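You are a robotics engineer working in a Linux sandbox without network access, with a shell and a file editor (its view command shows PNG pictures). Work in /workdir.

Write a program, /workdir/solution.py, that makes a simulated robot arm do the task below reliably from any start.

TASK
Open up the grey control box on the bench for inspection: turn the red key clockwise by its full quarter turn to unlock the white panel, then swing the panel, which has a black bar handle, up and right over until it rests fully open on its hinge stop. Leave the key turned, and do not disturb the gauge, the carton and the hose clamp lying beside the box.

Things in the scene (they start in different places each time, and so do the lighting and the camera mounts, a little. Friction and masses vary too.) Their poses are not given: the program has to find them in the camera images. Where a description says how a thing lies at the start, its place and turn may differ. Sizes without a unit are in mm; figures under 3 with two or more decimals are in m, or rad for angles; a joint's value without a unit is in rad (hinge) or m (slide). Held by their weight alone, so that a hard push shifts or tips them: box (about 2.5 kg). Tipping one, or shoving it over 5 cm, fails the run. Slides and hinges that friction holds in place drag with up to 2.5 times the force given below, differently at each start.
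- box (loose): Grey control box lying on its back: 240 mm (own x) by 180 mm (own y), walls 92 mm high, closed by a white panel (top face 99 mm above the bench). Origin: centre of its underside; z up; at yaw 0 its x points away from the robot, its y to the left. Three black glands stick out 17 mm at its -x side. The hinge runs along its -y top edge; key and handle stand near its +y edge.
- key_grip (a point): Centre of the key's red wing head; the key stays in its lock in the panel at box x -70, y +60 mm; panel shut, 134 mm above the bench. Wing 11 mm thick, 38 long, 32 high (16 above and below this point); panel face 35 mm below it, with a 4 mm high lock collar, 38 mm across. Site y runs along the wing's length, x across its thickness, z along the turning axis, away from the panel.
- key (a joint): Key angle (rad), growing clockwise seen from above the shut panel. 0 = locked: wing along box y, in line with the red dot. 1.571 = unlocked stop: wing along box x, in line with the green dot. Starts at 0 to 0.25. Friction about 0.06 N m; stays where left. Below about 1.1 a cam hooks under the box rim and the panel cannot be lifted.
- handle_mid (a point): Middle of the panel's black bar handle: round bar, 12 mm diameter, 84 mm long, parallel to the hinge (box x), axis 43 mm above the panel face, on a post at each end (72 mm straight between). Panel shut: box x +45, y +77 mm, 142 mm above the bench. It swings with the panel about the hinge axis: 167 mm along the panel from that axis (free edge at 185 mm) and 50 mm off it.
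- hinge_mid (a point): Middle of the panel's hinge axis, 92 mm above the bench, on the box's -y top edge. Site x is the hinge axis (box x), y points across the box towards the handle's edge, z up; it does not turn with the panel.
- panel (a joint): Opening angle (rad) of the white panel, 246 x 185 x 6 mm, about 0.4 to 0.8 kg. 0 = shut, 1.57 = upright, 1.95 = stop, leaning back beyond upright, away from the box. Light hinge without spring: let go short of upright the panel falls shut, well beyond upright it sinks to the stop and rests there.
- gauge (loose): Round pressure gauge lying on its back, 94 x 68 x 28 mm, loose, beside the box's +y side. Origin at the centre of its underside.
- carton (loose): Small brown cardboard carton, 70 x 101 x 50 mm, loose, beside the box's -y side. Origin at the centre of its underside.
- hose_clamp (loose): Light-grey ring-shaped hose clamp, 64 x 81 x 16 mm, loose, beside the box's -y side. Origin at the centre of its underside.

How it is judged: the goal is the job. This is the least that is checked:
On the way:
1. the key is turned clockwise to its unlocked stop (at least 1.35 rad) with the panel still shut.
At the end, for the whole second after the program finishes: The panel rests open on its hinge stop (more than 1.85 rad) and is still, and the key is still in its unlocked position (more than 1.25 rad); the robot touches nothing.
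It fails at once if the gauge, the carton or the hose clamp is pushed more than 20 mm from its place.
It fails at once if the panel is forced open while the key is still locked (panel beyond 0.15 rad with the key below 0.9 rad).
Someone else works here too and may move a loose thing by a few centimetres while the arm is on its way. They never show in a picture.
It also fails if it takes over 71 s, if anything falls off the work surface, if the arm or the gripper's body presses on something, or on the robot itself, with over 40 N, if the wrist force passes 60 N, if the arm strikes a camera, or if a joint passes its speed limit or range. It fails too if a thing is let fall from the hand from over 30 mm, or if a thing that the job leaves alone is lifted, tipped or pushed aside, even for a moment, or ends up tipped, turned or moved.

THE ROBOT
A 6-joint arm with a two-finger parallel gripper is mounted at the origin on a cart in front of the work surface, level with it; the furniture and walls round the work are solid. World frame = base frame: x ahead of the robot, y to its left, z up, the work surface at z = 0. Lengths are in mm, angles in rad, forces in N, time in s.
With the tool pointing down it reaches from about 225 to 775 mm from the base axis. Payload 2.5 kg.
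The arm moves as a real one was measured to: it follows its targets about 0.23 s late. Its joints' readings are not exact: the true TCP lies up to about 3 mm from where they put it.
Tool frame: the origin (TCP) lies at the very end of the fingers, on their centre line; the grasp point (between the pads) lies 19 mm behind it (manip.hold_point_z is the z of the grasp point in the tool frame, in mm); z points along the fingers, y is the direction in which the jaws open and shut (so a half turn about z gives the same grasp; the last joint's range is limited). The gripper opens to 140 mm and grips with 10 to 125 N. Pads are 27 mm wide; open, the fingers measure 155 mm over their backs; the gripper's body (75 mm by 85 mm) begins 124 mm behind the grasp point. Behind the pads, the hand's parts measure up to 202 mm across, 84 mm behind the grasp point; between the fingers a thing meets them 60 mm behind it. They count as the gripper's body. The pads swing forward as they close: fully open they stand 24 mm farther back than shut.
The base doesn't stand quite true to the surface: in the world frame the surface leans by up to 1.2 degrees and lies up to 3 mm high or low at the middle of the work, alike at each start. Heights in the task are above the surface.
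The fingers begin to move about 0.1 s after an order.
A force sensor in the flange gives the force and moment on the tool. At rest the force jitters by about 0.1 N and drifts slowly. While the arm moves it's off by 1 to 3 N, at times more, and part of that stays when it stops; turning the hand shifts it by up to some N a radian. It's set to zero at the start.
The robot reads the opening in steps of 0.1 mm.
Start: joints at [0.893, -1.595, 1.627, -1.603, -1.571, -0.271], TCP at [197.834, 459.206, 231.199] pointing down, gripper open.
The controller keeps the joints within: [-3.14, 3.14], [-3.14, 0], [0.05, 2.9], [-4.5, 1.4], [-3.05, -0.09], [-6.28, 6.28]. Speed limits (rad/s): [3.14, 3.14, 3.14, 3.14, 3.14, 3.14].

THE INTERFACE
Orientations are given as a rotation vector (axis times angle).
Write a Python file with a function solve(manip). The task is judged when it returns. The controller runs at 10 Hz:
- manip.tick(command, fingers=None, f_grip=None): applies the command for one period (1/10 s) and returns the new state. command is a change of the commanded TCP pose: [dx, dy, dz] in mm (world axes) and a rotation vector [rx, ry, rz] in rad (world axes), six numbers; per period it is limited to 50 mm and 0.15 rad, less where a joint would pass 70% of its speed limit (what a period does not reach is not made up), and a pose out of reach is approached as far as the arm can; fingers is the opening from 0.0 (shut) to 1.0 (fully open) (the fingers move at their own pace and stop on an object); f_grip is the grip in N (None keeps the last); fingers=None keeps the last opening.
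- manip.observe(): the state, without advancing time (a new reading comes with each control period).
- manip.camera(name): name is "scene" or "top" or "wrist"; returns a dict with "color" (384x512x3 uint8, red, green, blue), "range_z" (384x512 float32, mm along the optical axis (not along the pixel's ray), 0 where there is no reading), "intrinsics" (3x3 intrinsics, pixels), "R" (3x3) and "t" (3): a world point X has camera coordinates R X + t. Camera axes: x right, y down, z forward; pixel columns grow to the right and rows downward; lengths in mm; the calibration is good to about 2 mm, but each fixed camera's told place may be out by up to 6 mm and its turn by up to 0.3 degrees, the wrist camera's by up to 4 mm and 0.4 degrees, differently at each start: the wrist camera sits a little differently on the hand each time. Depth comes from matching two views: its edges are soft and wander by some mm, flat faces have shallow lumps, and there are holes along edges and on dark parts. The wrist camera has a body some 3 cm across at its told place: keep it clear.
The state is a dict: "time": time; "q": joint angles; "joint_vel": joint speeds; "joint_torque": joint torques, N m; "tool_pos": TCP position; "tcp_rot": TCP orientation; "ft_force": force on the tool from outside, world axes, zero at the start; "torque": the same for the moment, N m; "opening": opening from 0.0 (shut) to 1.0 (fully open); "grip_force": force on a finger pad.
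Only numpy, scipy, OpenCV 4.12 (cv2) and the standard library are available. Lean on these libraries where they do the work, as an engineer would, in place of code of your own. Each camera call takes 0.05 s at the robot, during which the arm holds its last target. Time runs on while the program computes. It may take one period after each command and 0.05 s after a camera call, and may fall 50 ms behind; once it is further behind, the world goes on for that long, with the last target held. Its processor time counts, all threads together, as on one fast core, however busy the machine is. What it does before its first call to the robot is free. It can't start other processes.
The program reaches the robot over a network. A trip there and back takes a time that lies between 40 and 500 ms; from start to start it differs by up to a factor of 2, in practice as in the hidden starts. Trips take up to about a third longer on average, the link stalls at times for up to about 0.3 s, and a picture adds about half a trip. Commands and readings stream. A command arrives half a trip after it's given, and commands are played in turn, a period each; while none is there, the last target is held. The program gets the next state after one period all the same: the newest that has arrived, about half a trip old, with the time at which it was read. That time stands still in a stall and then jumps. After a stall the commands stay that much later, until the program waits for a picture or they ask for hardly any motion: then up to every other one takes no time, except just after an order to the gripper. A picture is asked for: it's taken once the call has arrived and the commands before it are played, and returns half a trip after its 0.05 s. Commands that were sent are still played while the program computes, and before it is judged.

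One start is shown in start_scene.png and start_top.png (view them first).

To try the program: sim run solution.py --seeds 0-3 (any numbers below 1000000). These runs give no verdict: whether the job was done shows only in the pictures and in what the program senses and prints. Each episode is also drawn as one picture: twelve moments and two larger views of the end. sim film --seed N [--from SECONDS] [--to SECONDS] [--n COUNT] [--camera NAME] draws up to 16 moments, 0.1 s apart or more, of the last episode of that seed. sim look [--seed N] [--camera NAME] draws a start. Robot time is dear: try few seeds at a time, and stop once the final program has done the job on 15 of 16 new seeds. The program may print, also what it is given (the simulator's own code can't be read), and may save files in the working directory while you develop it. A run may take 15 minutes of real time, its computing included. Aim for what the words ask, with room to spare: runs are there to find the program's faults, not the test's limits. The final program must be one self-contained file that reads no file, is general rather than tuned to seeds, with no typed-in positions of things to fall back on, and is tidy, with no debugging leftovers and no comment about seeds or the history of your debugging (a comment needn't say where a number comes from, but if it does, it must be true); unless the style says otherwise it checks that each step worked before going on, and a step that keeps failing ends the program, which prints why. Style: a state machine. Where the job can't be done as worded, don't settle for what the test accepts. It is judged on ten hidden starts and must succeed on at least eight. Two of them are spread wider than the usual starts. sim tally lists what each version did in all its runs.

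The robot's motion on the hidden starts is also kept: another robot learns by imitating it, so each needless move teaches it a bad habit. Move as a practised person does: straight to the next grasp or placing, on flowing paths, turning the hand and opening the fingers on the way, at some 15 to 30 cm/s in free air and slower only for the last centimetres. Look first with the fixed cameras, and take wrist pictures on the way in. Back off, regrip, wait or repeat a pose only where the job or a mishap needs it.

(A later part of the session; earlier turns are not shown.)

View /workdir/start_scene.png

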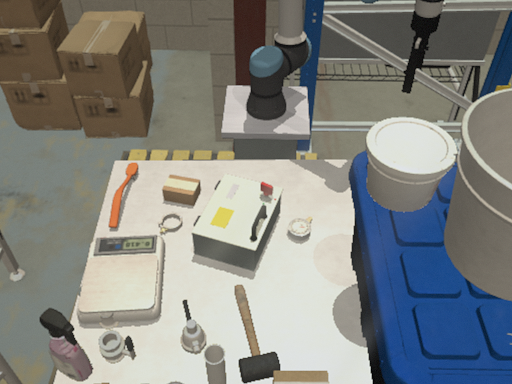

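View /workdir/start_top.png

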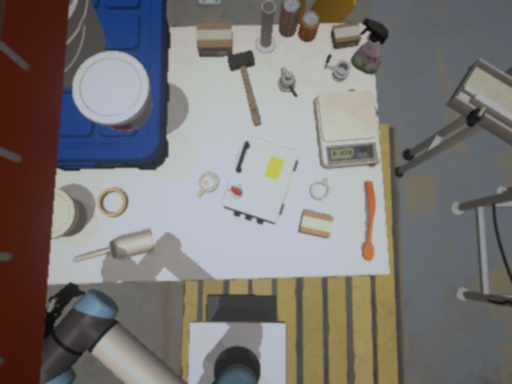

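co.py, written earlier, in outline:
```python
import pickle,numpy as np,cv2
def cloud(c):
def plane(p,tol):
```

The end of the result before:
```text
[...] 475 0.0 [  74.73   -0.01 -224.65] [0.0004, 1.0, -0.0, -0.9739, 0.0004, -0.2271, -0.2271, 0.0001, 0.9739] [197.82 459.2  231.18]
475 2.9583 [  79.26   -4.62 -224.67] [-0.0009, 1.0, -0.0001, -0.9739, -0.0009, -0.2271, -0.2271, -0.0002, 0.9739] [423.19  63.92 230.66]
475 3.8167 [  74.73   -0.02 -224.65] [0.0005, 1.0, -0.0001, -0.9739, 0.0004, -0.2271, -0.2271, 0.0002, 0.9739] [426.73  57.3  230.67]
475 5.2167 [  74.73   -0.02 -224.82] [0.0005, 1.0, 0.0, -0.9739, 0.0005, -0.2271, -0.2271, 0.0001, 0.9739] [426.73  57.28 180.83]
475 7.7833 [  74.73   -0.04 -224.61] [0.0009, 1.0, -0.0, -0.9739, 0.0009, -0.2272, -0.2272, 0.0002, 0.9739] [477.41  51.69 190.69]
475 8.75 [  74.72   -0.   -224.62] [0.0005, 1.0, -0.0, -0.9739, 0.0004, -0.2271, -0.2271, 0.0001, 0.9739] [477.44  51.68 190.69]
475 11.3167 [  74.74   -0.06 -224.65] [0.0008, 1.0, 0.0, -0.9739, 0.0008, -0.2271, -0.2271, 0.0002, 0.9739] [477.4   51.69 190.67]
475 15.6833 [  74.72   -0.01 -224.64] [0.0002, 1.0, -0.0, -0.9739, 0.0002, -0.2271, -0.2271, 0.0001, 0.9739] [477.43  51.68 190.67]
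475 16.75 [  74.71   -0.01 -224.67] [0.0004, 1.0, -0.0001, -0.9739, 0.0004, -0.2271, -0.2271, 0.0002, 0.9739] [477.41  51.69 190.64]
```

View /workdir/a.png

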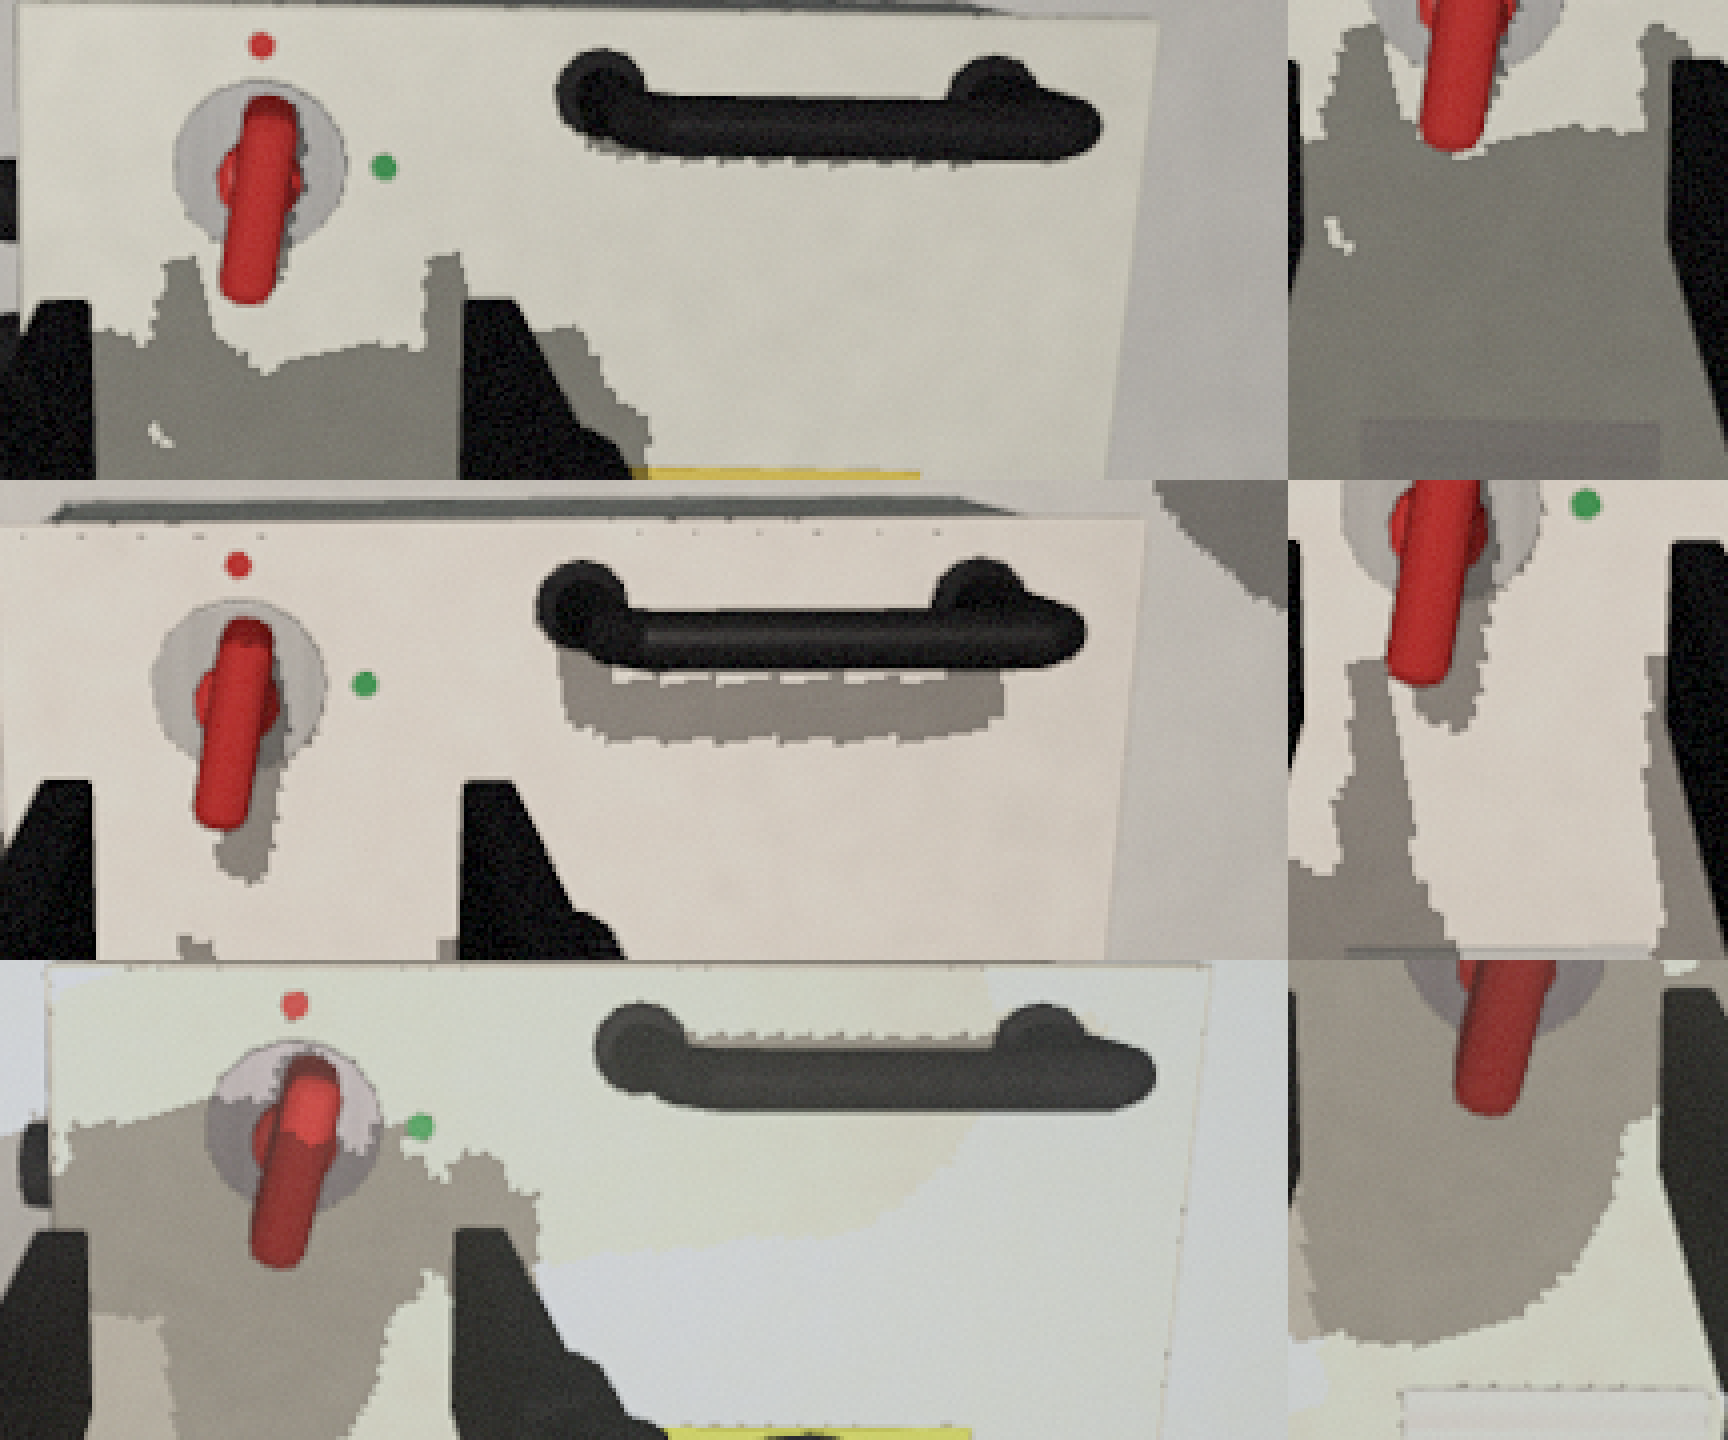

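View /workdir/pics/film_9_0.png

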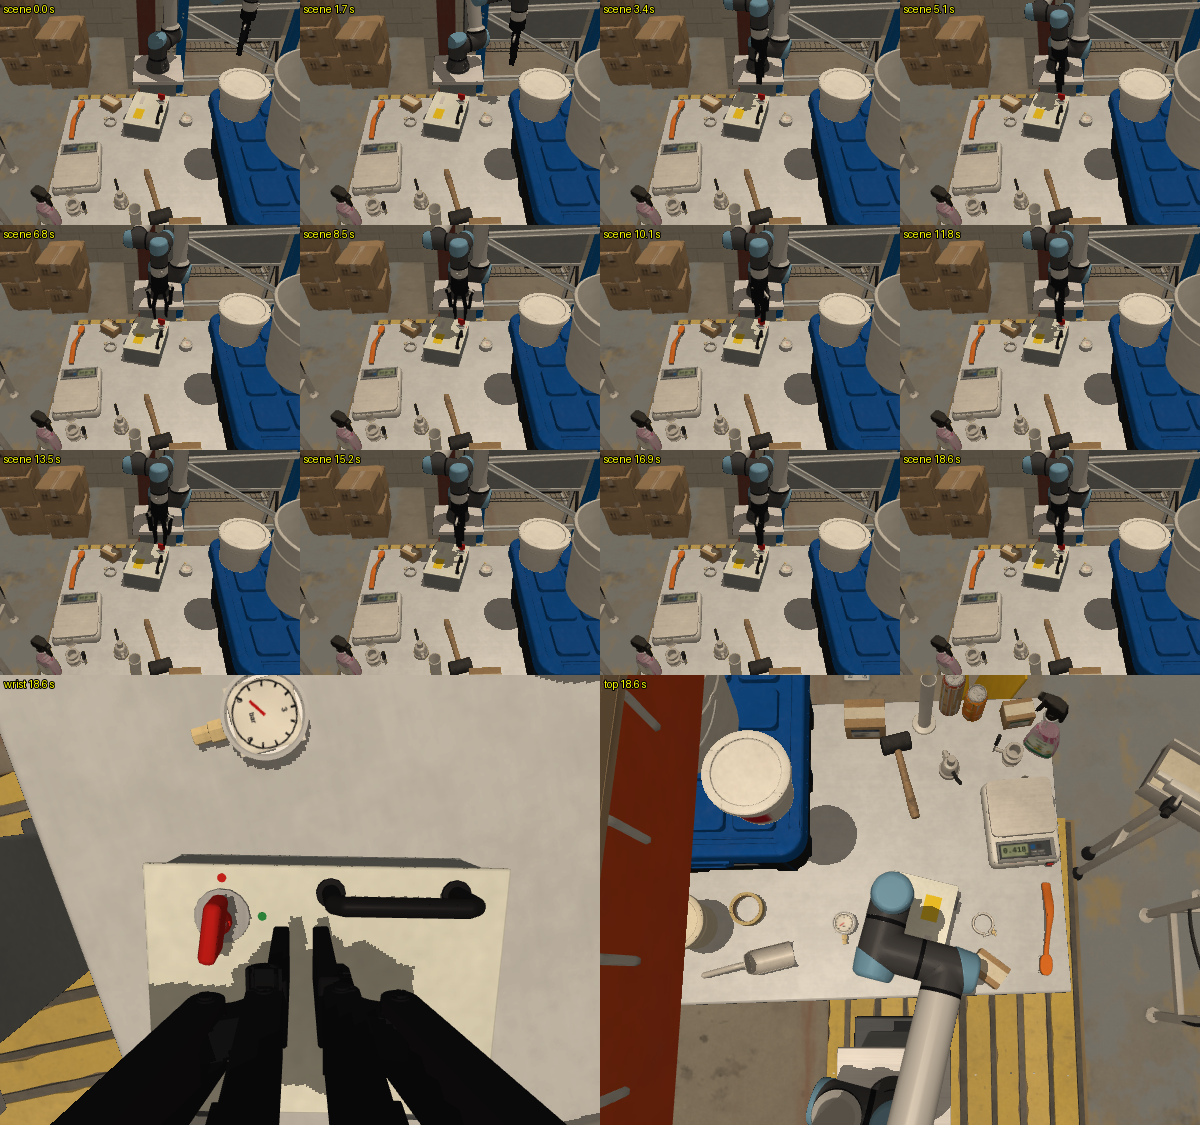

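```bash
cd /workdir; cat > ba.py <<'E'
from co import *
from scipy.spatial.transform import Rotation as Ro
from scipy.optimize import least_squares
np.set_printoptions(precision=3,suppress=True,linewidth=200)
A=np.linspace(0,2*np.pi,36,endpoint=False); DIR=np.c_[np.cos(A),np.sin(A)]
def ring(r,z,x=0): return np.c_[DIR*r+[x,0],np.full(36,z)]
def keym(m):
    L,top,rs,zs,bot=m[:5]
    return np.vstack([np.c_[DIR[:,0]*5.5,np.full(36,s*L),top-5.5+DIR[:,1]*5.5] for s in (-1,1)]+[[[a*5.5,b*L,bot] for a in(-1,1) for b in(-1,1)],ring(rs,4),ring(rs,zs)])
sph=np.vstack([ring(np.cos(e),np.sin(e)) for e in np.linspace(-1.2,1.2,13)])
def hm(m):
    e,f,rf,zf=m[5:9]
    return np.vstack([sph*6+[s*e,0,43] for s in(-1,1)]+[ring(rf,z,s*f) for s in(-1,1) for z in(0,zf)])
def proj(K,R,t,X): p=X@R.T+t; return p[:,:2]/p[:,2:]*K[0,0]+K[:2,2]
def tips(c):
    g=cv2.cvtColor(c['color'],cv2.COLOR_RGB2GRAY).astype('f4');out=[]
    for s in(-1,1):
        p=proj(c['intrinsics'],RC,-RC@PC,np.array([[13.5,s*70,-24]]))[0];u,v=p.round().astype(int)
        T=np.ones((12,12),'f4'); T[6:,6:]=0
        if s<0:T=T[:,::-1].copy()
        r=cv2.matchTemplate(g[v-24:v+24,u-24:u+24],T,cv2.TM_CCOEFF_NORMED);_,q,_,(a,b)=cv2.minMaxLoc(r)
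        k=np.array([[u-24+a+5.5,v-24+b+5.5]],'f4');k2=cv2.cornerSubPix(g,k.copy(),(5,5),(1,1),(3,20,.01));out.append(k2[0]);print('  tip',p,k,k2,round(q,2))
    return np.array(out)
PC=np.array([74.73,0,-224.65]);RC=Ro.from_matrix(np.array([0.0005, 1.0, -0.0, -0.9739, 0.0005, -0.2271, -0.2271, 0.0001, 0.9739]).reshape(3,3)).as_matrix()
if __name__=='__main__':
  obs=[];x0=[19,51,9,19,19,42,42,10,3,28,0];DD=[]
  for si,k in enumerate((503,490,475)):
    d=pickle.load(open(f'data/w{k}.pkl','rb'));DD.append(d)
    x0+=[0]*6+[*(d['o']+[0,0,99]),0,0,d['an'],.1]
    for vi,(c,s) in enumerate(d['pics']):
        if vi==0: continue
        P=cloud(c);ok=c['range_z']>0;pp=P[ok&(abs(P[...,2]-d['o'][2]-99)<20)][::7];w=plane(pp,1.5);h=P[...,2]-P[...,:2]@w[:2]-w[2]
        print(k,vi,w[:2],w@[*d['o'][:2],1])
        col=c['color'].astype(float);g=col.max(2);white=np.median(g[ok&(abs(h)<2)])
        hi=ok&(h>35)&(h<58);red=col[...,0]>1.5*col[...,1:].max(2);blk=np.median(g[hi&~red])
        for name,m in(('k',red),('h',g<blk+.3*(white-blk)),('g',col[...,1]>1.2*col[...,[0,2]].max(2))):
            n,l,st,ce=cv2.connectedComponentsWithStats(m.astype('u1'))
            if name=='g':
                i=[i for i in range(1,n) if 20<st[i,4]<90 and g[l==i].mean()>60]
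                if len(i)==1: obs.append((si,vi,name,c,ce[i[0]]))
                continue
            i=np.bincount(l[hi&m]).argmax()
            if st[i,4]>6000 or st[i,0]+st[i,2]>511 or st[i,1]==0 or (name=='k' and vi==5 and si): continue
            v,u=np.nonzero(l==i);obs.append((si,vi,name,c,(np.c_[u,v]@DIR.T).max(0)))
  def res(x,split=False):
    out=[]
    for si,vi,name,c,sup in obs:
        p=x[11+13*si:][:13];dR=Ro.from_rotvec(p[3:6]).as_matrix();R=dR@c['R'];t=dR@c['t']+p[:3]
        X=Ro.from_rotvec([0,0,-p[12]]).apply(keym(x))+[-70,60,0] if name=='k' else hm(x)+[45,77,0] if name=='h' else np.array([[-70+x[9],60,0.3]])
        uv=proj(c['intrinsics'],R,t,(Ro.from_rotvec([p[9],p[10],0])*Ro.from_rotvec([0,0,p[11]])).apply(X)+p[6:9])
        out.append((uv[0]-sup)*3 if name=='g' else (uv@DIR.T).max(0)+x[10]-sup)
    return out if split else np.concatenate(out+[x[11:].reshape(3,13)[:,3:6].ravel()*200])
  r=least_squares(res,np.array(x0,float),loss='soft_l1',x_scale='jac',max_nfev=40);x=r.x
  print(x[:11]);print(x[11:].reshape(3,13))
  print([(o[:3],round(float(np.sqrt(np.mean(e**2))),2)) for o,e in zip(obs,res(x,1))])
  for si,d in enumerate(DD):
    c=d['pics'][0][0];uv=tips(c);p=x[11+13*si:][:13];dR=Ro.from_rotvec(p[3:6]).as_matrix();R=dR@RC;o=-R.T@(dR@(-RC@PC)+p[:3])
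    ray=np.c_[(uv-c['intrinsics'][:2,2])/c['intrinsics'][0,0],[1,1]]@R
    print(o-PC,(o+ray*((-24-o[2])/ray[:,2:])).ravel())
  for i in range(6): tips(pickle.load(open(f'data/s{i}.pkl','rb'))['wrist'])
E
time python3 ba.py
```

```text
503 1 [-0.003 -0.023] 105.31950238229895
503 2 [-0.004 -0.024] 105.398403292733
503 3 [-0.003 -0.024] 105.47036472544941
503 4 [ 0.002 -0.017] 105.23359890969935
503 5 [ 0.002 -0.017] 105.2728520135261
503 6 [ 0.009 -0.022] 105.69006139599084
503 7 [-0.003 -0.024] 105.64390950516787
503 8 [-0.003 -0.024] 105.63732907399104
490 1 [ 0.006 -0.024] 103.81904662454657
490 2 [ 0.006 -0.024] 103.83369986058374
490 3 [ 0.005 -0.024] 103.86837586670919
490 4 [ 0.001 -0.025] 103.82418578892975
490 5 [ 0.001 -0.025] 103.81475751270023
490 6 [ 0.    -0.022] 103.57763956518386
490 7 [ 0.006 -0.024] 103.60315679012005
490 8 [ 0.006 -0.024] 103.60218834276662
475 1 [ 0.001 -0.025] 101.66642512015656
475 2 [ 0.001 -0.025] 101.70375821526203
475 3 [ 0.001 -0.025] 101.64403587981285
475 4 [ 0.001 -0.02 ] 101.30788166442322
475 5 [ 0.   -0.02] 101.31714879044448
475 6 [ 0.006 -0.02 ] 101.25364447779498
475 7 [ 0.001 -0.025] 101.6175129278706
475 8 [ 0.001 -0.025] 101.66526353091336
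[18.374 50.455  8.586 39.736 22.554 41.643 41.61  10.444 13.649 27.812 -1.911]
[[   3.149   30.76  -119.308   -0.001   -0.007   -0.001  499.197  -58.436  -17.893   -0.019    0.02    -0.239    0.143]
 [  -1.132  166.568 -705.032   -0.002    0.001    0.009  482.108  -48.237 -621.181   -0.021    0.022   -0.168    0.183]
 [  -1.138 -163.296  705.865   -0.002   -0.003    0.002  479.609  -22.021  824.879   -0.02     0.017   -0.305    0.236]]
[((0, 1, 'k'), 0.56), ((0, 1, 'h'), 0.5), ((0, 1, 'g'), 0.38), ((0, 2, 'k'), 0.62), ((0, 2, 'h'), 0.55), ((0, 2, 'g'), 0.44), ((0, 3, 'k'), 0.66), ((0, 3, 'h'), 0.73), ((0, 3, 'g'), 0.36), ((0, 4, 'k'), 1.01), ((0, 4, 'h'), 0.59), ((0, 4, 'g'), 0.27), ((0, 5, 'k'), 1.0), ((0, 5, 'h'), 0.56), ((0, 5, 'g'), 0.09), ((0, 6, 'k'), 0.67), ((0, 6, 'g'), 0.34), ((0, 7, 'k'), 0.79), ((0, 7, 'h'), 0.65), ((0, 7, 'g'), 0.15), ((0, 8, 'k'), 0.79), ((0, 8, 'h'), 0.61), ((0, 8, 'g'), 0.15), ((1, 1, 'k'), 0.65), ((1, 1, 'h'), 0.6), ((1, 1, 'g'), 0.56), ((1, 2, 'k'), 0.65), ((1, 2, 'h'), 0.54), ((1, 2, 'g'), 0.34), ((1, 3, 'k'), 0.73), ((1, 3, 'h'), 0.76), ((1, 3, 'g'), 0.37), ((1, 4, 'k'), 1.23), ((1, 4, 'h'), 0.56), ((1, 4, 'g'), 0.19), ((1, 5, 'h'), 0.48), ((1, 5, 'g'), 0.27), ((1, 6, 'k'), 0.71), ((1, 6, 'g'), 0.16), ((1, 7, 'k'), 0.82), ((1, 7, 'g'), 2.78), ((1, 8, 'k'), 0.73), ((1, 8, 'g'), 0.49), ((2, 1, 'k'), 0.6), ((2, 1, 'h'), 0.5), ((2, 1, 'g'), 0.24), ((2, 2, 'k'), 0.69), ((2, 2, 'h'), 0.51), ((2, 2, 'g'), 0.27), ((2, 3, 'k'), 0.69), ((2, 3, 'g'), 0.28), ((2, 4, 'k'), 1.02), ((2, 4, 'h'), 0.55), ((2, 4, 'g'), 0.49), ((2, 5, 'h'), 0.6), ((2, 5, 'g'), 0.27), ((2, 6, 'k'), 0.61), ((2, 6, 'g'), 0.38), ((2, 7, 'k'), 4.71), ((2, 7, 'h'), 0.53), ((2, 7, 'g'), 0.54), ((2, 8, 'k'), 0.82), ((2, 8, 'h'), 0.54), ((2, 8, 'g'), 0.31)]
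  tip [115.844 218.563] [[115.5 227.5]] [[115.206 227.676]] 0.98
  tip [399.706 218.701] [[402.5 226.5]] [[402.411 226.425]] 0.97
[  3.04   -2.308 123.191] [ 52.485 -28.966 -24.     52.672  25.953 -24.   ]
  tip [115.844 218.563] [[117.5 226.5]] [[116.051 226.66 ]] 0.93
  tip [399.706 218.701] [[400.5 227.5]] [[401.384 227.475]] 0.97
[  3.344  -0.719 724.434] [ 249.565  182.479  -24.     247.025 -186.398  -24.   ]
  tip [115.844 218.563] [[116.5 219.5]] [[116.427 219.447]] 0.99
  tip [399.706 218.701] [[398.5 217.5]] [[398.51  217.643]] 0.97
[  -0.155   -0.573 -724.508] [-208.373 -318.849  -24.    -202.726  322.195  -24.   ]
  tip [115.844 218.563] [[115.5 227.5]] [[115.044 227.59 ]] 0.98
  tip [399.706 218.701] [[402.5 226.5]] [[402.4   226.398]] 0.97
  tip [115.844 218.563] [[108.5 225.5]] [[108.449 225.5  ]] 0.99
  tip [399.706 218.701] [[394.5 224.5]] [[394.528 225.153]] 0.95
  tip [115.844 218.563] [[117.5 226.5]] [[116.04  226.625]] 0.93
  tip [399.706 218.701] [[400.5 227.5]] [[401.408 227.482]] 0.97
  tip [115.844 218.563] [[113.5 222.5]] [[113.026 222.837]] 0.96
  tip [399.706 218.701] [[401.5 222.5]] [[401.387 222.564]] 0.96
  tip [115.844 218.563] [[116.5 219.5]] [[116.49  219.557]] 0.99
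  tip [399.706 218.701] [[398.5 217.5]] [[398.534 217.65 ]] 0.97
  tip [115.844 218.563] [[117.5 214.5]] [[117.067 214.886]] 0.96
  tip [399.706 218.701] [[401.5 215.5]] [[402.435 215.089]] 0.97

real	0m9.013s
user	0m15.555s
sys	0m0.322s
```

```bash
cd /workdir; python3 - <<'E'
s=open('ba.py').read()
s=s.replace("print(k,vi,w[:2],w@[*d['o'][:2],1])","q=d['o'][:2]+np.array([[80,60],[-80,60],[0,-60]]);obs.append((si,vi,'p',c,np.c_[q,q@w[:2]+w[2]]@c['R'].T+c['t']))")
s=s.replace("        X=Ro.from","        if name=='p': out.append(3*Ro.from_rotvec([p[9],p[10],0]).inv().apply((sup-t)@R-p[6:9])[:,2]);continue\n        X=Ro.from")
s=s.replace(".ravel()*200])",".ravel()*200,(x[11:].reshape(3,13)[:,2]-[-2.4,-.3,1.3])*10,(x[:11]-[19,51,9,19,19,42,42,10,3,28,0])*[1,1,1,5,1,1,1,1,3,0,5]])")
s=s.replace("  for i in range(6): tips","  print(res(x,1)[1],res(x,1)[2])\n  #")
open('ba.py','w').write(s)
E
python3 ba.py
```

```text
[18.391 50.368  8.528 19.019 22.642 40.619 42.267 10.543  5.353 27.246 -1.875]
[[  1.991   3.896  -2.4    -0.002  -0.005  -0.002 499.871 -58.39  102.306  -0.023  -0.002  -0.238   0.14 ]
 [  0.308   4.207  -0.3    -0.001   0.002   0.007 482.699 -48.173 102.361  -0.023  -0.002  -0.168   0.171]
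 [  0.618  -0.56    1.3    -0.002  -0.003   0.002 480.318 -22.046 102.804  -0.024  -0.003  -0.303   0.232]]
[((0, 1, 'p'), 0.1), ((0, 1, 'k'), 0.75), ((0, 1, 'h'), 0.47), ((0, 1, 'g'), 0.13), ((0, 2, 'p'), 0.12), ((0, 2, 'k'), 0.86), ((0, 2, 'h'), 0.53), ((0, 2, 'g'), 0.47), ((0, 3, 'p'), 0.34), ((0, 3, 'k'), 0.84), ((0, 3, 'h'), 0.79), ((0, 3, 'g'), 0.37), ((0, 4, 'p'), 0.25), ((0, 4, 'k'), 1.19), ((0, 4, 'h'), 0.6), ((0, 4, 'g'), 0.61), ((0, 5, 'p'), 0.15), ((0, 5, 'k'), 1.18), ((0, 5, 'h'), 0.53), ((0, 5, 'g'), 0.47), ((0, 6, 'p'), 0.37), ((0, 6, 'k'), 0.76), ((0, 6, 'g'), 0.91), ((0, 7, 'p'), 0.24), ((0, 7, 'k'), 0.74), ((0, 7, 'h'), 0.59), ((0, 7, 'g'), 0.63), ((0, 8, 'p'), 0.18), ((0, 8, 'k'), 0.7), ((0, 8, 'h'), 0.54), ((0, 8, 'g'), 0.61), ((1, 1, 'p'), 0.15), ((1, 1, 'k'), 0.9), ((1, 1, 'h'), 0.63), ((1, 1, 'g'), 0.57), ((1, 2, 'p'), 0.18), ((1, 2, 'k'), 0.81), ((1, 2, 'h'), 0.57), ((1, 2, 'g'), 0.56), ((1, 3, 'p'), 0.29), ((1, 3, 'k'), 0.86), ((1, 3, 'h'), 0.89), ((1, 3, 'g'), 0.43), ((1, 4, 'p'), 0.29), ((1, 4, 'k'), 1.45), ((1, 4, 'h'), 0.46), ((1, 4, 'g'), 0.43), ((1, 5, 'p'), 0.21), ((1, 5, 'h'), 0.41), ((1, 5, 'g'), 0.51), ((1, 6, 'p'), 0.34), ((1, 6, 'k'), 0.83), ((1, 6, 'g'), 0.64), ((1, 7, 'p'), 0.15), ((1, 7, 'k'), 0.78), ((1, 7, 'g'), 2.85), ((1, 8, 'p'), 0.15), ((1, 8, 'k'), 0.68), ((1, 8, 'g'), 0.35), ((2, 1, 'p'), 0.59), ((2, 1, 'k'), 0.68), ((2, 1, 'h'), 0.58), ((2, 1, 'g'), 0.24), ((2, 2, 'p'), 0.71), ((2, 2, 'k'), 0.78), ((2, 2, 'h'), 0.53), ((2, 2, 'g'), 0.23), ((2, 3, 'p'), 0.5), ((2, 3, 'k'), 0.8), ((2, 3, 'g'), 0.53), ((2, 4, 'p'), 0.23), ((2, 4, 'k'), 1.16), ((2, 4, 'h'), 0.74), ((2, 4, 'g'), 0.01), ((2, 5, 'p'), 0.22), ((2, 5, 'h'), 0.81), ((2, 5, 'g'), 0.29), ((2, 6, 'p'), 0.62), ((2, 6, 'k'), 0.7), ((2, 6, 'g'), 0.57), ((2, 7, 'p'), 0.36), ((2, 7, 'k'), 4.74), ((2, 7, 'h'), 0.59), ((2, 7, 'g'), 0.33), ((2, 8, 'p'), 0.19), ((2, 8, 'k'), 0.72), ((2, 8, 'h'), 0.6), ((2, 8, 'g'), 0.32)]
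  tip [115.844 218.563] [[115.5 227.5]] [[115.206 227.676]] 0.98
  tip [399.706 218.701] [[402.5 226.5]] [[402.411 226.425]] 0.97
[ 3.256 -1.972  3.227] [ 13.692 -70.237 -24.     14.045  69.714 -24.   ]
  tip [115.844 218.563] [[117.5 226.5]] [[116.051 226.66 ]] 0.93
  tip [399.706 218.701] [[400.5 227.5]] [[401.384 227.475]] 0.97
[ 4.028 -0.339  1.244] [ 13.391 -70.474 -24.     14.069  70.007 -24.   ]
  tip [115.844 218.563] [[116.5 219.5]] [[116.427 219.447]] 0.99
  tip [399.706 218.701] [[398.5 217.5]] [[398.51  217.643]] 0.97
[-0.255 -0.621 -1.391] [ 12.803 -70.116 -24.     14.014  69.858 -24.   ]
[-1.029 -2.222 -0.73  -0.389 -0.092 -0.043 -0.277 -0.482 -0.63  -0.569 -1.073 -0.917 -0.335  0.025  0.187  0.36   0.479  0.097 -1.093 -1.053 -0.657  0.161  0.499  0.642  0.585  0.198 -0.386 -1.016
 -1.989 -0.99  -0.286 -0.142 -0.05  -0.013 -0.034 -0.399] [ 0.625  0.506  0.552  0.737  0.662  0.56   0.64   0.383 -0.426 -1.005 -0.999 -0.222  0.06   0.043  0.096  0.205  0.336  0.321  0.161  0.299  0.565  0.205  0.166  0.083 -0.036 -0.076 -0.207 -0.434
 -0.19  -0.12   0.231 -0.886 -0.758 -0.435  0.121  0.353]
```

```bash
cd /workdir; cat > solution.py <<'E'
"""Unlock the control box with its key and swing its panel over onto the hinge stop.

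A fixed camera finds the box; the wrist camera, calibrated on the fingertips, then
measures key and handle from their outlines. The state machine is class Job.

Units are mm, rad, N and s. The box frame used here has the task's axes, with its
origin raised to the face of the shut panel.
"""
from collections import Counter
from dataclasses import dataclass
from enum import Enum, auto

import cv2
import numpy as np
from scipy.interpolate import BPoly
from scipy.optimize import least_squares
from scipy.spatial.transform import Rotation

X, Y, Z = np.eye(3)

# The box, in the box frame.
PANEL_HEIGHT = 99.0
PANEL_SIZE = np.array([246.0, 185.0])
PANEL_STOP = 1.95
HINGE = np.array([0.0, -90.0, -7.0])
KEY = np.array([-70.0, 60.0, 35.0])
KEY_STOP = np.pi / 2
WING_HALF = np.array([5.5, 19.0, 16.0])
WING_ROUNDING = 4.0
STEM_RADIUS = 8.0
STEM_ENDS = (4.0, 19.0)
BAR = np.array([45.0, 77.0, 43.0])
BAR_RADIUS = 6.0
BAR_HALF = 40.0
POST_OFFSET = 42.0
FOOT_RADIUS = 10.0
FOOT_ENDS = (0.0, 4.0)

# The robot.
PERIOD = 0.1
FULL_OPENING = 140.0
PAD_CORNERS = np.array([[13.5, -70.0, -24.0], [13.5, 70.0, -24.0]])  # tool frame, fully open
SHOULDER = np.array([0.0, 0.0, 162.5])
WRIST_SIDE_OFFSET = 133.3
WRIST_LINK = 99.7
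WRIST_TO_TCP = 343.4
EASY_STRETCH = 780.0  # shoulder to first wrist joint, with the elbow still well bent

# The way of working.
FREE_SPEED = 280.0
NEAR_SPEED = 160.0
SWING_SPEED = 150.0
TURN_RATE = 1.2
RAMP_TIME = 0.4
FORCE_LIMIT = 14.0
FORCE_DRIFT = 9.0  # allowance for the sensor's shift per radian that the hand turns
LOOK_HEIGHT = 125.0  # TCP above the panel
KEY_TIP_HEIGHT = 24.0  # keeps the pads off the stem, which is thicker than the wing
APPROACH_OPENING = 56.0
RELEASE_OPENING = 36.0
KEY_GRIP = 30.0
BAR_GRIP = 20.0
KEY_OVERTURN = 0.025  # takes up the give of the pads
KEY_UNLOCKED = 1.5
END_TILT = 0.65  # of the hand; for the rest of the swing the round bar pivots in the pads
RELEASE_ANGLE = 1.93  # just short of the stop, since pushing on the stop would tip the box
MAX_FAILURES = 3


class StepFailed(Exception):
    """A step did not have the result it should have."""


def turn(axis, angle):
    return Rotation.from_rotvec(axis * angle)


def unit(v):
    return v / np.linalg.norm(v, axis=-1, keepdims=True)


def swung(point, angle):
    """Where a point of the shut panel is, in the box frame, at an opening angle."""
    return HINGE + turn(X, angle).apply(point - HINGE)


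@dataclass
class Box:
    origin: np.ndarray
    rot: Rotation
    key_angle: float

    @classmethod
    def on_plane(cls, plane, x, y, yaw, key_angle):
        """The box whose panel face lies in the plane z = plane . (x, y, 1)."""
        lean = Rotation.from_rotvec([plane[1], -plane[0], 0.0])
        return cls(np.array([x, y, plane @ [x, y, 1.0]]), lean * turn(Z, yaw), key_angle)

    def params(self):
        along = self.rot.apply(X)
        return np.array([*self.origin[:2], np.arctan2(along[1], along[0]), self.key_angle])

    def world(self, points):
        return self.origin + self.rot.apply(points)

    def local(self, points):
        return self.rot.inv().apply(points - self.origin)


# ---------------------------------------------------------------- seeing

class View:
    """One picture; mount is a correction (rotation, shift) of its camera coordinates."""

    def __init__(self, shot, mount=(np.eye(3), np.zeros(3))):
        self.red, self.green, self.blue = cv2.split(shot["color"].astype(np.float32))
        self.brightness = np.maximum(self.red, np.maximum(self.green, self.blue))
        self.depth = shot["range_z"]
        self.K = np.asarray(shot["intrinsics"])
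        self.R = mount[0] @ shot["R"]
        self.t = mount[0] @ shot["t"] + mount[1]
        self.centre = -self.R.T @ self.t

    def pixels(self, camera_points):
        p = camera_points @ self.K.T
        return p[:, :2] / p[:, 2:]

    def project(self, points):
        return self.pixels(points @ self.R.T + self.t)

    def cloud(self):
        """The world point of every pixel, NaN where there is no reading."""
        v, u = np.indices(self.depth.shape, dtype=np.float32)
        z = np.where(self.depth > 0, self.depth, np.nan)
        back = np.c_[self.R.T @ np.linalg.inv(self.K), self.centre]
        return cv2.transform(cv2.merge([u * z, v * z, z]), back)

    def red_mask(self):
        return self.red > 1.4 * np.maximum(self.green, self.blue) + 8


def blobs(mask, min_area):
    """The connected parts of a mask, largest first."""
    _, labels, stats, _ = cv2.connectedComponentsWithStats(mask.astype(np.uint8))
    areas = stats[:, cv2.CC_STAT_AREA]
    return [labels == i for i in np.argsort(-areas) if i > 0 and areas[i] >= min_area]


def largest_blob(mask, name):
    parts = blobs(mask, 100)
    if not parts:
        raise StepFailed(f"the {name} is not in the wrist picture")
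    return parts[0]


def fit_level(cloud, near_z, name):
    """The main, nearly level plane z = plane . (x, y, 1) close to a height."""
    points = cloud[::4, ::4].reshape(-1, 3)
    points = points[np.abs(points[:, 2] - near_z) < 28]
    if len(points) < 300:
        raise StepFailed(f"the {name} is not in the picture")
    A = np.c_[points[:, :2], np.ones(len(points))]
    plane = np.array([0.0, 0.0, np.median(points[:, 2])])
    for tolerance in (12.0, 6.0, 3.0, 2.0):
        keep = np.abs(A @ plane - points[:, 2]) < tolerance
        plane = np.linalg.lstsq(A[keep], points[keep, 2], rcond=None)[0]
    return plane


def height_above(cloud, plane):
    return cloud[..., 2] - (cloud[..., 0] * plane[0] + cloud[..., 1] * plane[1] + plane[2])


def find_box(view):
    """A panel-sized rectangle at the panel's height with a red key on it, or None."""
    cloud = view.cloud()
    plane = fit_level(cloud, 0.0, "bench") + PANEL_HEIGHT * Z
    height = height_above(cloud, plane)
    face = cv2.morphologyEx((np.abs(height) < 12).astype(np.uint8), cv2.MORPH_OPEN, np.ones((3, 3)))
    reds = cloud[view.red_mask() & (height > -10) & (height < 70)]
    for part in blobs(face, 1200):
        centre, size, degrees = cv2.minAreaRect(cloud[part][:, :2].copy())
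        if np.abs(sorted(size, reverse=True) - PANEL_SIZE).max() > 28:
            continue
        long_side = np.radians(degrees + (90 if size[0] < size[1] else 0))
        for yaw in (long_side, long_side - np.pi):
            box = Box.on_plane(plane, *centre, yaw, 0.0)
            if np.sum(np.linalg.norm((reds - box.world(KEY))[:, :2], axis=1) < 35) >= 6:
                return box
    return None


def calibrate_mount(view, tcp_pos, tcp_rot):
    """The correction that puts the open pads' corners where the wrist picture shows them."""
    corners = (tcp_pos + tcp_rot.apply(PAD_CORNERS)) @ view.R.T + view.t
    template = np.ones((12, 12), np.float32)
    template[6:, :6] = 0
    seen = []
    for pixel, pattern in zip(view.pixels(corners), (template, cv2.flip(template, 1))):
        u, v = np.rint(pixel).astype(int) - 24
        scores = cv2.matchTemplate(view.brightness[v:v + 48, u:u + 48], pattern, cv2.TM_CCOEFF_NORMED)
        _, score, _, place = cv2.minMaxLoc(scores)
        if score < 0.7:
            raise StepFailed("the fingertips are not clear in the wrist picture")
        seen.append(np.add(place, (u, v)) + 5.5)

    def misfit(p):
        moved = Rotation.from_rotvec(p[:3]).apply(corners) + p[3:]
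        return np.r_[(view.pixels(moved) - seen).ravel() / 0.5, p[:3] / 0.003, p[3:] / 2.5]

    p = least_squares(misfit, np.zeros(6), method="lm").x
    return Rotation.from_rotvec(p[:3]).as_matrix(), p[3:]


def post_support(normals, centre, radius, ends):
    """How far an upright cylinder reaches along each normal."""
    return (normals[:, :2] @ centre[:2] + radius * np.hypot(normals[:, 0], normals[:, 1])
            + np.outer(normals[:, 2], ends).max(axis=1))


def key_support(normals, key_angle):
    """How far the key reaches along each normal (box frame)."""
    in_wing = np.abs(turn(Z, key_angle).apply(normals))
    wing = normals @ KEY + in_wing @ (WING_HALF - WING_ROUNDING) + WING_ROUNDING
    return np.maximum(wing, post_support(normals, KEY, STEM_RADIUS, STEM_ENDS))


def handle_support(normals):
    """How far the handle reaches along each normal (box frame)."""
    along = np.abs(normals[:, 0])
    bar = normals @ BAR + BAR_HALF * along + BAR_RADIUS
    return np.maximum(bar, post_support(normals, BAR, FOOT_RADIUS, FOOT_ENDS) + POST_OFFSET * along)


def tangent_normals(view, mask, hidden):
    """World normals of the planes through the camera that touch an outline's visible part."""
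    contours, _ = cv2.findContours(mask.astype(np.uint8), cv2.RETR_EXTERNAL, cv2.CHAIN_APPROX_SIMPLE)
    outline = np.vstack(contours)[:, 0]
    angles = np.linspace(0, 2 * np.pi, 48, endpoint=False)
    outward = np.c_[np.cos(angles), np.sin(angles)]
    touch = outline[np.argmax(outline @ outward.T, axis=0)]
    lines = np.c_[outward, -np.sum(outward * touch, axis=1)]
    return unit(lines[~hidden[touch[:, 1], touch[:, 0]]] @ view.K @ view.R)


def guess_from_depth(view, cloud, height):
    """Rough box parameters from the tops of wing and bar, the fingers being well above them."""
    tops = (height > 36) & (height < 58)
    red = view.red_mask()
    wing = cloud[largest_blob(tops & red, "key")][:, :2]
    key = wing.mean(axis=0)
    near_key = np.hypot(cloud[..., 0] - key[0], cloud[..., 1] - key[1]) < 175
    bar = cloud[largest_blob(tops & ~red & near_key, "handle")][:, :2]
    wing_dir, bar_dir = (cv2.fitLine(p.copy(), cv2.DIST_L2, 0, 0.01, 0.01)[:2, 0] for p in (wing, bar))
    bar_dir = bar_dir * np.sign(bar_dir @ (bar.mean(axis=0) - key))
    yaw = np.arctan2(bar_dir[1], bar_dir[0])
    key_angle = (yaw - np.arctan2(wing_dir[1], wing_dir[0]) + 0.75 * np.pi) % np.pi - 0.25 * np.pi
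    return np.array([*(key - turn(Z, yaw).apply(KEY)[:2]), yaw, key_angle])


def measure_box(view, expected, search):
    """Fit the shut box to the outlines of key and handle in a wrist picture.

    With search the box may be anywhere in view, without it only where it is expected.
    """
    cloud = view.cloud()
    plane = fit_level(cloud, expected.origin[2], "panel")
    height = height_above(cloud, plane)
    params = guess_from_depth(view, cloud, height) if search else expected.params()
    key = largest_blob(view.red_mask() & ~(height < -10), "key")
    dark = view.brightness < 0.42 * np.percentile(view.brightness[np.abs(height) < 3][::8], 90)
    posts = [BAR + POST_OFFSET * side * X for side in (-1, 1)]
    skeleton = np.array([posts[0] * (X + Y), *posts, posts[1] * (X + Y)])

    def misfit(p, key_normals, handle_normals):
        box = Box.on_plane(plane, *p)
        eye, axes = box.local(view.centre), box.rot.as_matrix()
        k, h = key_normals @ axes, handle_normals @ axes
        return np.r_[key_support(k, box.key_angle) - k @ eye, handle_support(h) - h @ eye]

    for _ in range(2):
        # Dark things outside a sleeve round the handle, mostly the fingers, may hide an outline.
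        line = Box.on_plane(plane, *params).world(skeleton)
        width = 2.6 * FOOT_RADIUS * view.K[0, 0] / (view.R[2] @ (line[0] - view.centre))
        sleeve = cv2.polylines(np.zeros(dark.shape, np.uint8),
                               [np.rint(view.project(line)).astype(np.int32)], False, 1, int(width)) > 0
        hidden = cv2.dilate((dark & ~sleeve & ~key).astype(np.uint8), np.ones((5, 5)), borderValue=1) > 0
        normals = [tangent_normals(view, mask, hidden)
                   for mask in (key, largest_blob(dark & sleeve, "handle"))]
        if len(normals[0]) < 12 or (search and len(normals[1]) < 12):
            raise StepFailed("too little of key and handle is in view")
        fit = least_squares(misfit, params, args=normals, loss="soft_l1", f_scale=0.5,
                            x_scale=[1, 1, 0.01, 0.05], ftol=1e-4, max_nfev=15)
        params = fit.x
    if np.percentile(np.abs(fit.fun), 80) > 1.5:
        raise StepFailed("the outlines in the wrist picture do not match key and handle")
    return Box.on_plane(plane, *params)


def measure_panel_angle(view, box):
    return PANEL_STOP


# ---------------------------------------------------------------- moving

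class Arm:
    """Keeps the commanded TCP pose and streams smooth, force-guarded paths."""

    def __init__(self, manip):
        self.manip = manip
        self.state = manip.observe()
        self.sync()

    def sync(self):
        """Take the measured pose as the commanded one; the arm must be at rest."""
        self.pos = np.array(self.state["tool_pos"])
        self.rot = Rotation.from_rotvec(self.state["tcp_rot"])

    @property
    def opening(self):
        return self.state["opening"] * FULL_OPENING

    def step(self, pos, rot, opening=None, grip=None):
        command = np.r_[pos - self.pos, (rot * self.rot.inv()).as_rotvec()]
        fingers = None if opening is None else opening / FULL_OPENING
        self.state = self.manip.tick(command, fingers, grip)
        self.pos, self.rot = pos, rot

    def follow(self, path, speed, opening=None, brake_time=RAMP_TIME):
        """Run along path(s) -> (pos, rot) from s = 0 to 1, easing in and out."""
        s = np.linspace(0, 1, 25)
        points, rots = zip(*map(path, s))
        rots = Rotation.concatenate(rots)
        legs = np.maximum(np.linalg.norm(np.diff(points, axis=0), axis=1) / speed,
                          (rots[1:] * rots[:-1].inv()).magnitude() / TURN_RATE)
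        cruise = np.r_[0, np.cumsum(legs + 1e-6)]
        ticks = int(np.ceil((cruise[-1] + (RAMP_TIME + brake_time) / 2) / PERIOD))
        t = (np.arange(ticks) + 0.5) * PERIOD
        pace = np.minimum(1, np.minimum(t / RAMP_TIME, t[::-1] / brake_time))
        start_force, start_rot = np.array(self.state["ft_force"]), self.rot
        for at in np.interp(np.cumsum(pace) / pace.sum(), cruise / cruise[-1], s):
            self.step(*path(at), opening)
            opening = None
            force = np.linalg.norm(self.state["ft_force"] - start_force)
            if force > FORCE_LIMIT + FORCE_DRIFT * (self.rot * start_rot.inv()).magnitude():
                self.halt()
                raise StepFailed(f"the hand met a force of {force:.0f} N")

    def move(self, pos, rot, speed, via=(), **options):
        """Go to a pose on a Bezier curve with the control points via, turning on the way."""
        curve = BPoly(np.array([self.pos, *via, pos])[:, None], [0, 1])
        start, change = self.rot, (rot * self.rot.inv()).as_rotvec()
        self.follow(lambda s: (curve(s), turn(change, s) * start), speed, **options)

    def halt(self):
        """Call the target back to where the arm is and let it come to rest."""
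        self.step(np.array(self.state["tool_pos"]), Rotation.from_rotvec(self.state["tcp_rot"]))
        for _ in range(7):
            self.step(self.pos, self.rot)
        self.sync()

    def work_fingers(self, opening, grip, finished):
        self.step(self.pos, self.rot, opening, grip)
        for _ in range(25):
            if finished():
                return
            self.step(self.pos, self.rot)
        raise StepFailed(f"the fingers stand at {self.opening:.1f} mm")

    def grip(self, width, force):
        """Close on a thing and check that it is as thick as it should be."""
        self.work_fingers(0.0, force, lambda: self.state["grip_force"] > 0.6 * force or self.opening < 2)
        if abs(self.opening - width) > 3:
            raise StepFailed(f"the fingers closed to {self.opening:.1f} mm, not {width:.0f} mm")

    def release(self, opening):
        """Open the fingers, waiting only until they are well clear of what they held."""
        self.work_fingers(opening, None, lambda: self.opening > 26)


def stretch(pos, rot):
    """The distance from the shoulder to the first wrist joint that a TCP pose needs."""
    pointing = rot.apply(Z)
    wrist = pos - WRIST_TO_TCP * pointing
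    base_angle = np.arctan2(wrist[1], wrist[0]) - np.arcsin(WRIST_SIDE_OFFSET / np.hypot(*wrist[:2]))
    side = turn(Z, base_angle).apply(Y)
    joint = wrist - WRIST_SIDE_OFFSET * side - WRIST_LINK * unit(np.cross(pointing, side))
    return np.linalg.norm(joint - SHOULDER)


# ---------------------------------------------------------------- the job

class State(Enum):
    FIND_BOX = auto()
    CALIBRATE = auto()
    APPROACH = auto()
    REACH_KEY = auto()
    GRIP_KEY = auto()
    TURN_KEY = auto()
    GRIP_HANDLE = auto()
    SWING = auto()
    LET_GO = auto()
    CHECK_OPEN = auto()
    LOWER_PANEL = auto()
    BACK_OFF = auto()
    DONE = auto()


class Job:
    """Each state's method does one step, checks it, and returns the next state."""

    def __init__(self, manip):
        self.manip = manip
        self.arm = Arm(manip)
        self.mount = None
        self.box = None
        self.lean = 0.0

    def run(self):
        table = {  # state: (its step, the state that follows a failure)
            State.FIND_BOX: (self.find_box, State.FIND_BOX),
            State.CALIBRATE: (self.calibrate, State.CALIBRATE),
            State.APPROACH: (self.approach, State.FIND_BOX),
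            State.REACH_KEY: (self.reach_key, State.BACK_OFF),
            State.GRIP_KEY: (self.grip_key, State.BACK_OFF),
            State.TURN_KEY: (self.turn_key, State.BACK_OFF),
            State.GRIP_HANDLE: (self.grip_handle, State.BACK_OFF),
            State.SWING: (self.swing, State.LOWER_PANEL),
            State.LET_GO: (self.let_go, State.LET_GO),
            State.CHECK_OPEN: (self.check_open, State.CHECK_OPEN),
            State.LOWER_PANEL: (self.lower_panel, State.LOWER_PANEL),
            State.BACK_OFF: (self.back_off, State.BACK_OFF),
        }
        failures = Counter()
        state = State.FIND_BOX
        while state is not State.DONE:
            step, recovery = table[state]
            try:
                state = step()
            except StepFailed as why:
                failures[state] += 1
                print(f"{state.name} failed: {why}")
                if failures[state] >= MAX_FAILURES:
                    print(f"Giving up: {state.name} failed {MAX_FAILURES} times.")
                    return
                state = recovery

    def wrist_view(self):
        return View(self.manip.camera("wrist"), self.mount)

    def key_pose(self, key_angle, height=KEY_TIP_HEIGHT):
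        """The TCP on the key's axis, with the jaws across the wing."""
        rot = self.box.rot * turn(Z, KEY_STOP - key_angle) * turn(X, np.pi)
        return self.box.world([*KEY[:2], height]), rot

    def bar_pose(self, panel_angle):
        """The TCP when holding the bar. While the panel is heavy the hand turns with it."""
        remaining = max(0.0, 1 - panel_angle / PANEL_STOP)
        tilt = END_TILT * (1 - remaining ** (PANEL_STOP / END_TILT))
        rot = self.box.rot * turn(X, tilt) * turn(Y, -self.lean) * turn(X, np.pi)
        return self.box.world(swung(BAR, panel_angle)) - self.manip.hold_point_z * rot.apply(Z), rot

    def held_panel_angle(self):
        """The panel's angle going by the measured pose of the hand on its bar."""
        state = self.arm.state
        grasp = state["tool_pos"] + Rotation.from_rotvec(state["tcp_rot"]).apply(self.manip.hold_point_z * Z)
        now, shut = self.box.local(grasp) - HINGE, BAR - HINGE
        return np.arctan2(now[2], now[1]) - np.arctan2(shut[2], shut[1])

    def find_box(self):
        for camera in ("top", "scene"):
            self.box = find_box(View(self.manip.camera(camera)))
            if self.box is not None:
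                return State.CALIBRATE if self.mount is None else State.APPROACH
        raise StepFailed("neither fixed camera shows the shut box")

    def calibrate(self):
        self.mount = calibrate_mount(View(self.manip.camera("wrist")), self.arm.pos, self.arm.rot)
        return State.APPROACH

    def approach(self):
        pos, rot = self.key_pose(self.box.key_angle, LOOK_HEIGHT)
        arch = 0.12 * np.linalg.norm(pos - self.arm.pos)
        self.arm.move(pos, rot, FREE_SPEED, via=[pos + arch * Z], opening=APPROACH_OPENING, brake_time=0.2)
        self.box = measure_box(self.wrist_view(), self.box, search=True)
        return State.REACH_KEY

    def reach_key(self):
        pos, rot = self.key_pose(self.box.key_angle)
        self.arm.move(pos, rot, NEAR_SPEED, via=[pos + h * Z for h in (75, 55, 30)], brake_time=0.5)
        aimed_at = self.box.world(KEY)
        seen = measure_box(self.wrist_view(), self.box, search=False)
        miss = np.linalg.norm(seen.world(KEY) - aimed_at)
        if miss > 3:
            raise StepFailed(f"the key is {miss:.0f} mm from the middle of the fingers")
        return State.GRIP_KEY if self.box.key_angle < KEY_UNLOCKED else State.GRIP_HANDLE

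    def grip_key(self):
        self.arm.grip(2 * WING_HALF[0], KEY_GRIP)
        return State.TURN_KEY

    def turn_key(self):
        start, end = self.box.key_angle, KEY_STOP + KEY_OVERTURN
        self.arm.follow(lambda s: self.key_pose(start + s * (end - start)), NEAR_SPEED, brake_time=0.6)
        self.arm.step(self.arm.pos, self.arm.rot)
        self.arm.step(self.arm.pos, self.arm.rot)
        self.arm.release(APPROACH_OPENING)
        self.box = measure_box(self.wrist_view(), self.box, search=False)
        if self.box.key_angle < KEY_UNLOCKED:
            raise StepFailed(f"the key stands at {self.box.key_angle:.2f} rad, short of its stop")
        return State.GRIP_HANDLE

    def grip_handle(self):
        # For a far box the wrist leans towards the robot, to keep the whole swing in reach.
        for self.lean in np.linspace(0.0, 0.45, 10):
            if max(stretch(*self.bar_pose(a)) for a in (1.2, 1.6, PANEL_STOP)) < EASY_STRETCH:
                break
        # The turned wing is nearly in line with the bar: the open fingers pass along both.
        self.arm.move(*self.bar_pose(0.0), NEAR_SPEED)
        self.arm.grip(2 * BAR_RADIUS, BAR_GRIP)
        return State.SWING

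    def swing(self):
        self.arm.follow(lambda s: self.bar_pose(s * RELEASE_ANGLE), SWING_SPEED, brake_time=0.7)
        self.arm.step(self.arm.pos, self.arm.rot)
        self.arm.step(self.arm.pos, self.arm.rot)
        if abs(self.arm.opening - 2 * BAR_RADIUS) > 4:
            raise StepFailed("the handle is no longer between the pads")
        return State.LET_GO

    def let_go(self):
        self.arm.release(RELEASE_OPENING)
        pos, rot = self.bar_pose(RELEASE_ANGLE)
        self.arm.move(pos - 70 * rot.apply(Z), rot, NEAR_SPEED)
        return State.CHECK_OPEN

    def check_open(self):
        angle = measure_panel_angle(self.wrist_view(), self.box)
        print(f"The box is open: key at {self.box.key_angle:.2f} rad, panel at {angle:.2f} rad.")
        return State.DONE

    def lower_panel(self):
        return State.DONE

    def back_off(self):
        return State.DONE


def solve(manip):
    Job(manip).run()
E
cat > t1.py <<'E'
import pickle,time,numpy as np,solution as S
from solution import *
np.set_printoptions(precision=3,suppress=True,linewidth=200)
for i in range(6):
    d=pickle.load(open(f'data/s{i}.pkl','rb'));t=time.time()
    print([ (lambda b:b and b.params())(find_box(View(d[n]))) for n in('top','scene')],time.time()-t)
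    P=View(d['top']).cloud().reshape(-1,3);c=d['top']['color'].reshape(-1,3).astype(int);P=P[(P[:,2]>250)&(P[:,2]<345)&(P[:,0]>550)&(c[:,2]>2*c[:,0])];print('  crate',np.percentile(P[:,0],.5),np.percentile(P[:,1],.5))
ls=S.least_squares
def L(*a,**k):
    global F;F=ls(*a,**k);return F
S.least_squares=L
for k in (503,490,475):
    d=pickle.load(open(f'data/w{k}.pkl','rb'));b=find_box(View(d['top']));c,s=d['pics'][0]
    m=calibrate_mount(View(c),s['tool_pos'],Rotation.from_rotvec(s['tcp_rot']));print(m[1])
    for c,s in d['pics'][1:]:
        t=time.time()
        try: r=measure_box(View(c,m),b,True);print(r.world(KEY),r.world(BAR),r.params()[2:],len(F.fun),F.fun.mean().round(2),np.percentile(abs(F.fun),80).round(2),round(time.time()-t,3))
        except StepFailed as e: print(e)
E
OMP_NUM_THREADS=1 python3 t1.py
```

```text
[array([504.068, -58.684,  -0.219,   0.   ]), array([500.644, -56.573,  -0.238,   0.   ])] 0.0399630069732666
  crate 614.771 215.76852
[array([646.501,  50.787,   0.164,   0.   ]), array([654.125,  46.606,   0.197,   0.   ])] 0.020557165145874023
  crate 602.84247 222.20712
[array([487.459, -48.832,  -0.176,   0.   ]), array([485.281, -43.561,  -0.152,   0.   ])] 0.015262365341186523
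  crate 615.1937 218.89943
[array([498.954,  -5.28 ,   0.043,   0.   ]), array([505.142,  -0.269,   0.095,   0.   ])] 0.015216827392578125
  crate 609.37396 214.16837
[array([473.37 , -22.433,  -0.332,   0.   ]), array([480.302, -29.765,  -0.306,   0.   ])] 0.010900735855102539
  crate 607.5888 217.55888
[array([570.389, -32.158,  -0.136,   0.   ]), array([578.126, -41.374,  -0.142,   0.   ])] 0.015612363815307617
  crate 609.57947 215.75777
[ 0.544  3.665 -2.202]
[445.571  16.772 135.685] [561.346   6.253 143.666] [-0.239  0.142] 96 0.76 0.93 0.018
[445.629  16.874 135.775] [561.382   6.115 143.742] [-0.241  0.144] 95 0.73 0.97 0.02
[446.077  17.095 135.859] [561.811   6.157 143.854] [-0.242  0.17 ] 86 0.67 0.92 0.02
[445.688  17.477 135.709] [561.408   6.788 144.236] [-0.24   0.146] 89 0.58 0.9 0.022
[445.764  17.471 135.731] [561.479   6.737 144.259] [-0.24   0.125] 90 0.61 0.8 0.018
[446.66   17.501 135.41 ] [562.299   6.508 144.608] [-0.243  0.142] 89 0.68 0.91 0.018
[445.864  16.517 135.951] [561.672   6.368 143.931] [-0.236  0.122] 82 0.68 0.98 0.015
[446.122  17.401 135.938] [561.842   6.284 143.892] [-0.244  0.166] 89 0.68 0.92 0.016
[0.555 3.913 0.602]
[424.263  23.284 136.557] [540.428  20.326 145.205] [-0.174  0.169] 96 0.85 1.02 0.016
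[424.12   23.499 136.453] [540.292  20.722 145.075] [-0.172  0.151] 96 0.74 1.0 0.017
[423.863  23.566 136.626] [540.031  20.722 145.281] [-0.173  0.17 ] 96 0.74 0.87 0.02
[423.887  23.537 136.61 ] [540.074  20.506 144.934] [-0.174  0.198] 89 0.6 0.85 0.021
[423.814  22.664 136.567] [540.015  20.45  144.955] [-0.167  0.138] 76 0.48 0.82 0.025
[424.102  23.027 136.51 ] [540.316  20.688 144.696] [-0.168  0.166] 77 0.51 0.75 0.021
[424.12   22.785 136.254] [540.298  20.641 144.98 ] [-0.167  0.132] 76 0.49 0.85 0.025
[423.962  23.371 136.292] [540.133  20.652 144.947] [-0.172  0.169] 80 0.71 1.01 0.021
[-0.122  0.025  1.317]
[431.311  56.762 136.091] [545.94   37.716 144.782] [-0.313  0.223] 96 0.99 1.14 0.018
[431.206  56.667 136.046] [545.883  37.923 144.755] [-0.31   0.214] 96 0.95 1.23 0.018
[431.825  56.853 135.995] [546.467  37.89  144.685] [-0.312  0.228] 79 0.66 0.98 0.016
[431.606  57.037 136.03 ] [546.358  38.601 144.403] [-0.307  0.265] 90 0.63 1.03 0.015
[431.601  56.245 136.049] [546.461  38.492 144.416] [-0.302  0.204] 80 0.47 0.81 0.017
[431.706  57.7   135.748] [546.317  38.62  144.592] [-0.313  0.218] 82 0.83 1.29 0.018
[431.061  56.236 135.927] [545.859  38.215 144.57 ] [-0.304  0.242] 69 0.66 1.08 0.02
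[431.418  56.915 135.927] [546.106  38.22  144.594] [-0.31   0.252] 96 0.82 1.01 0.019
```

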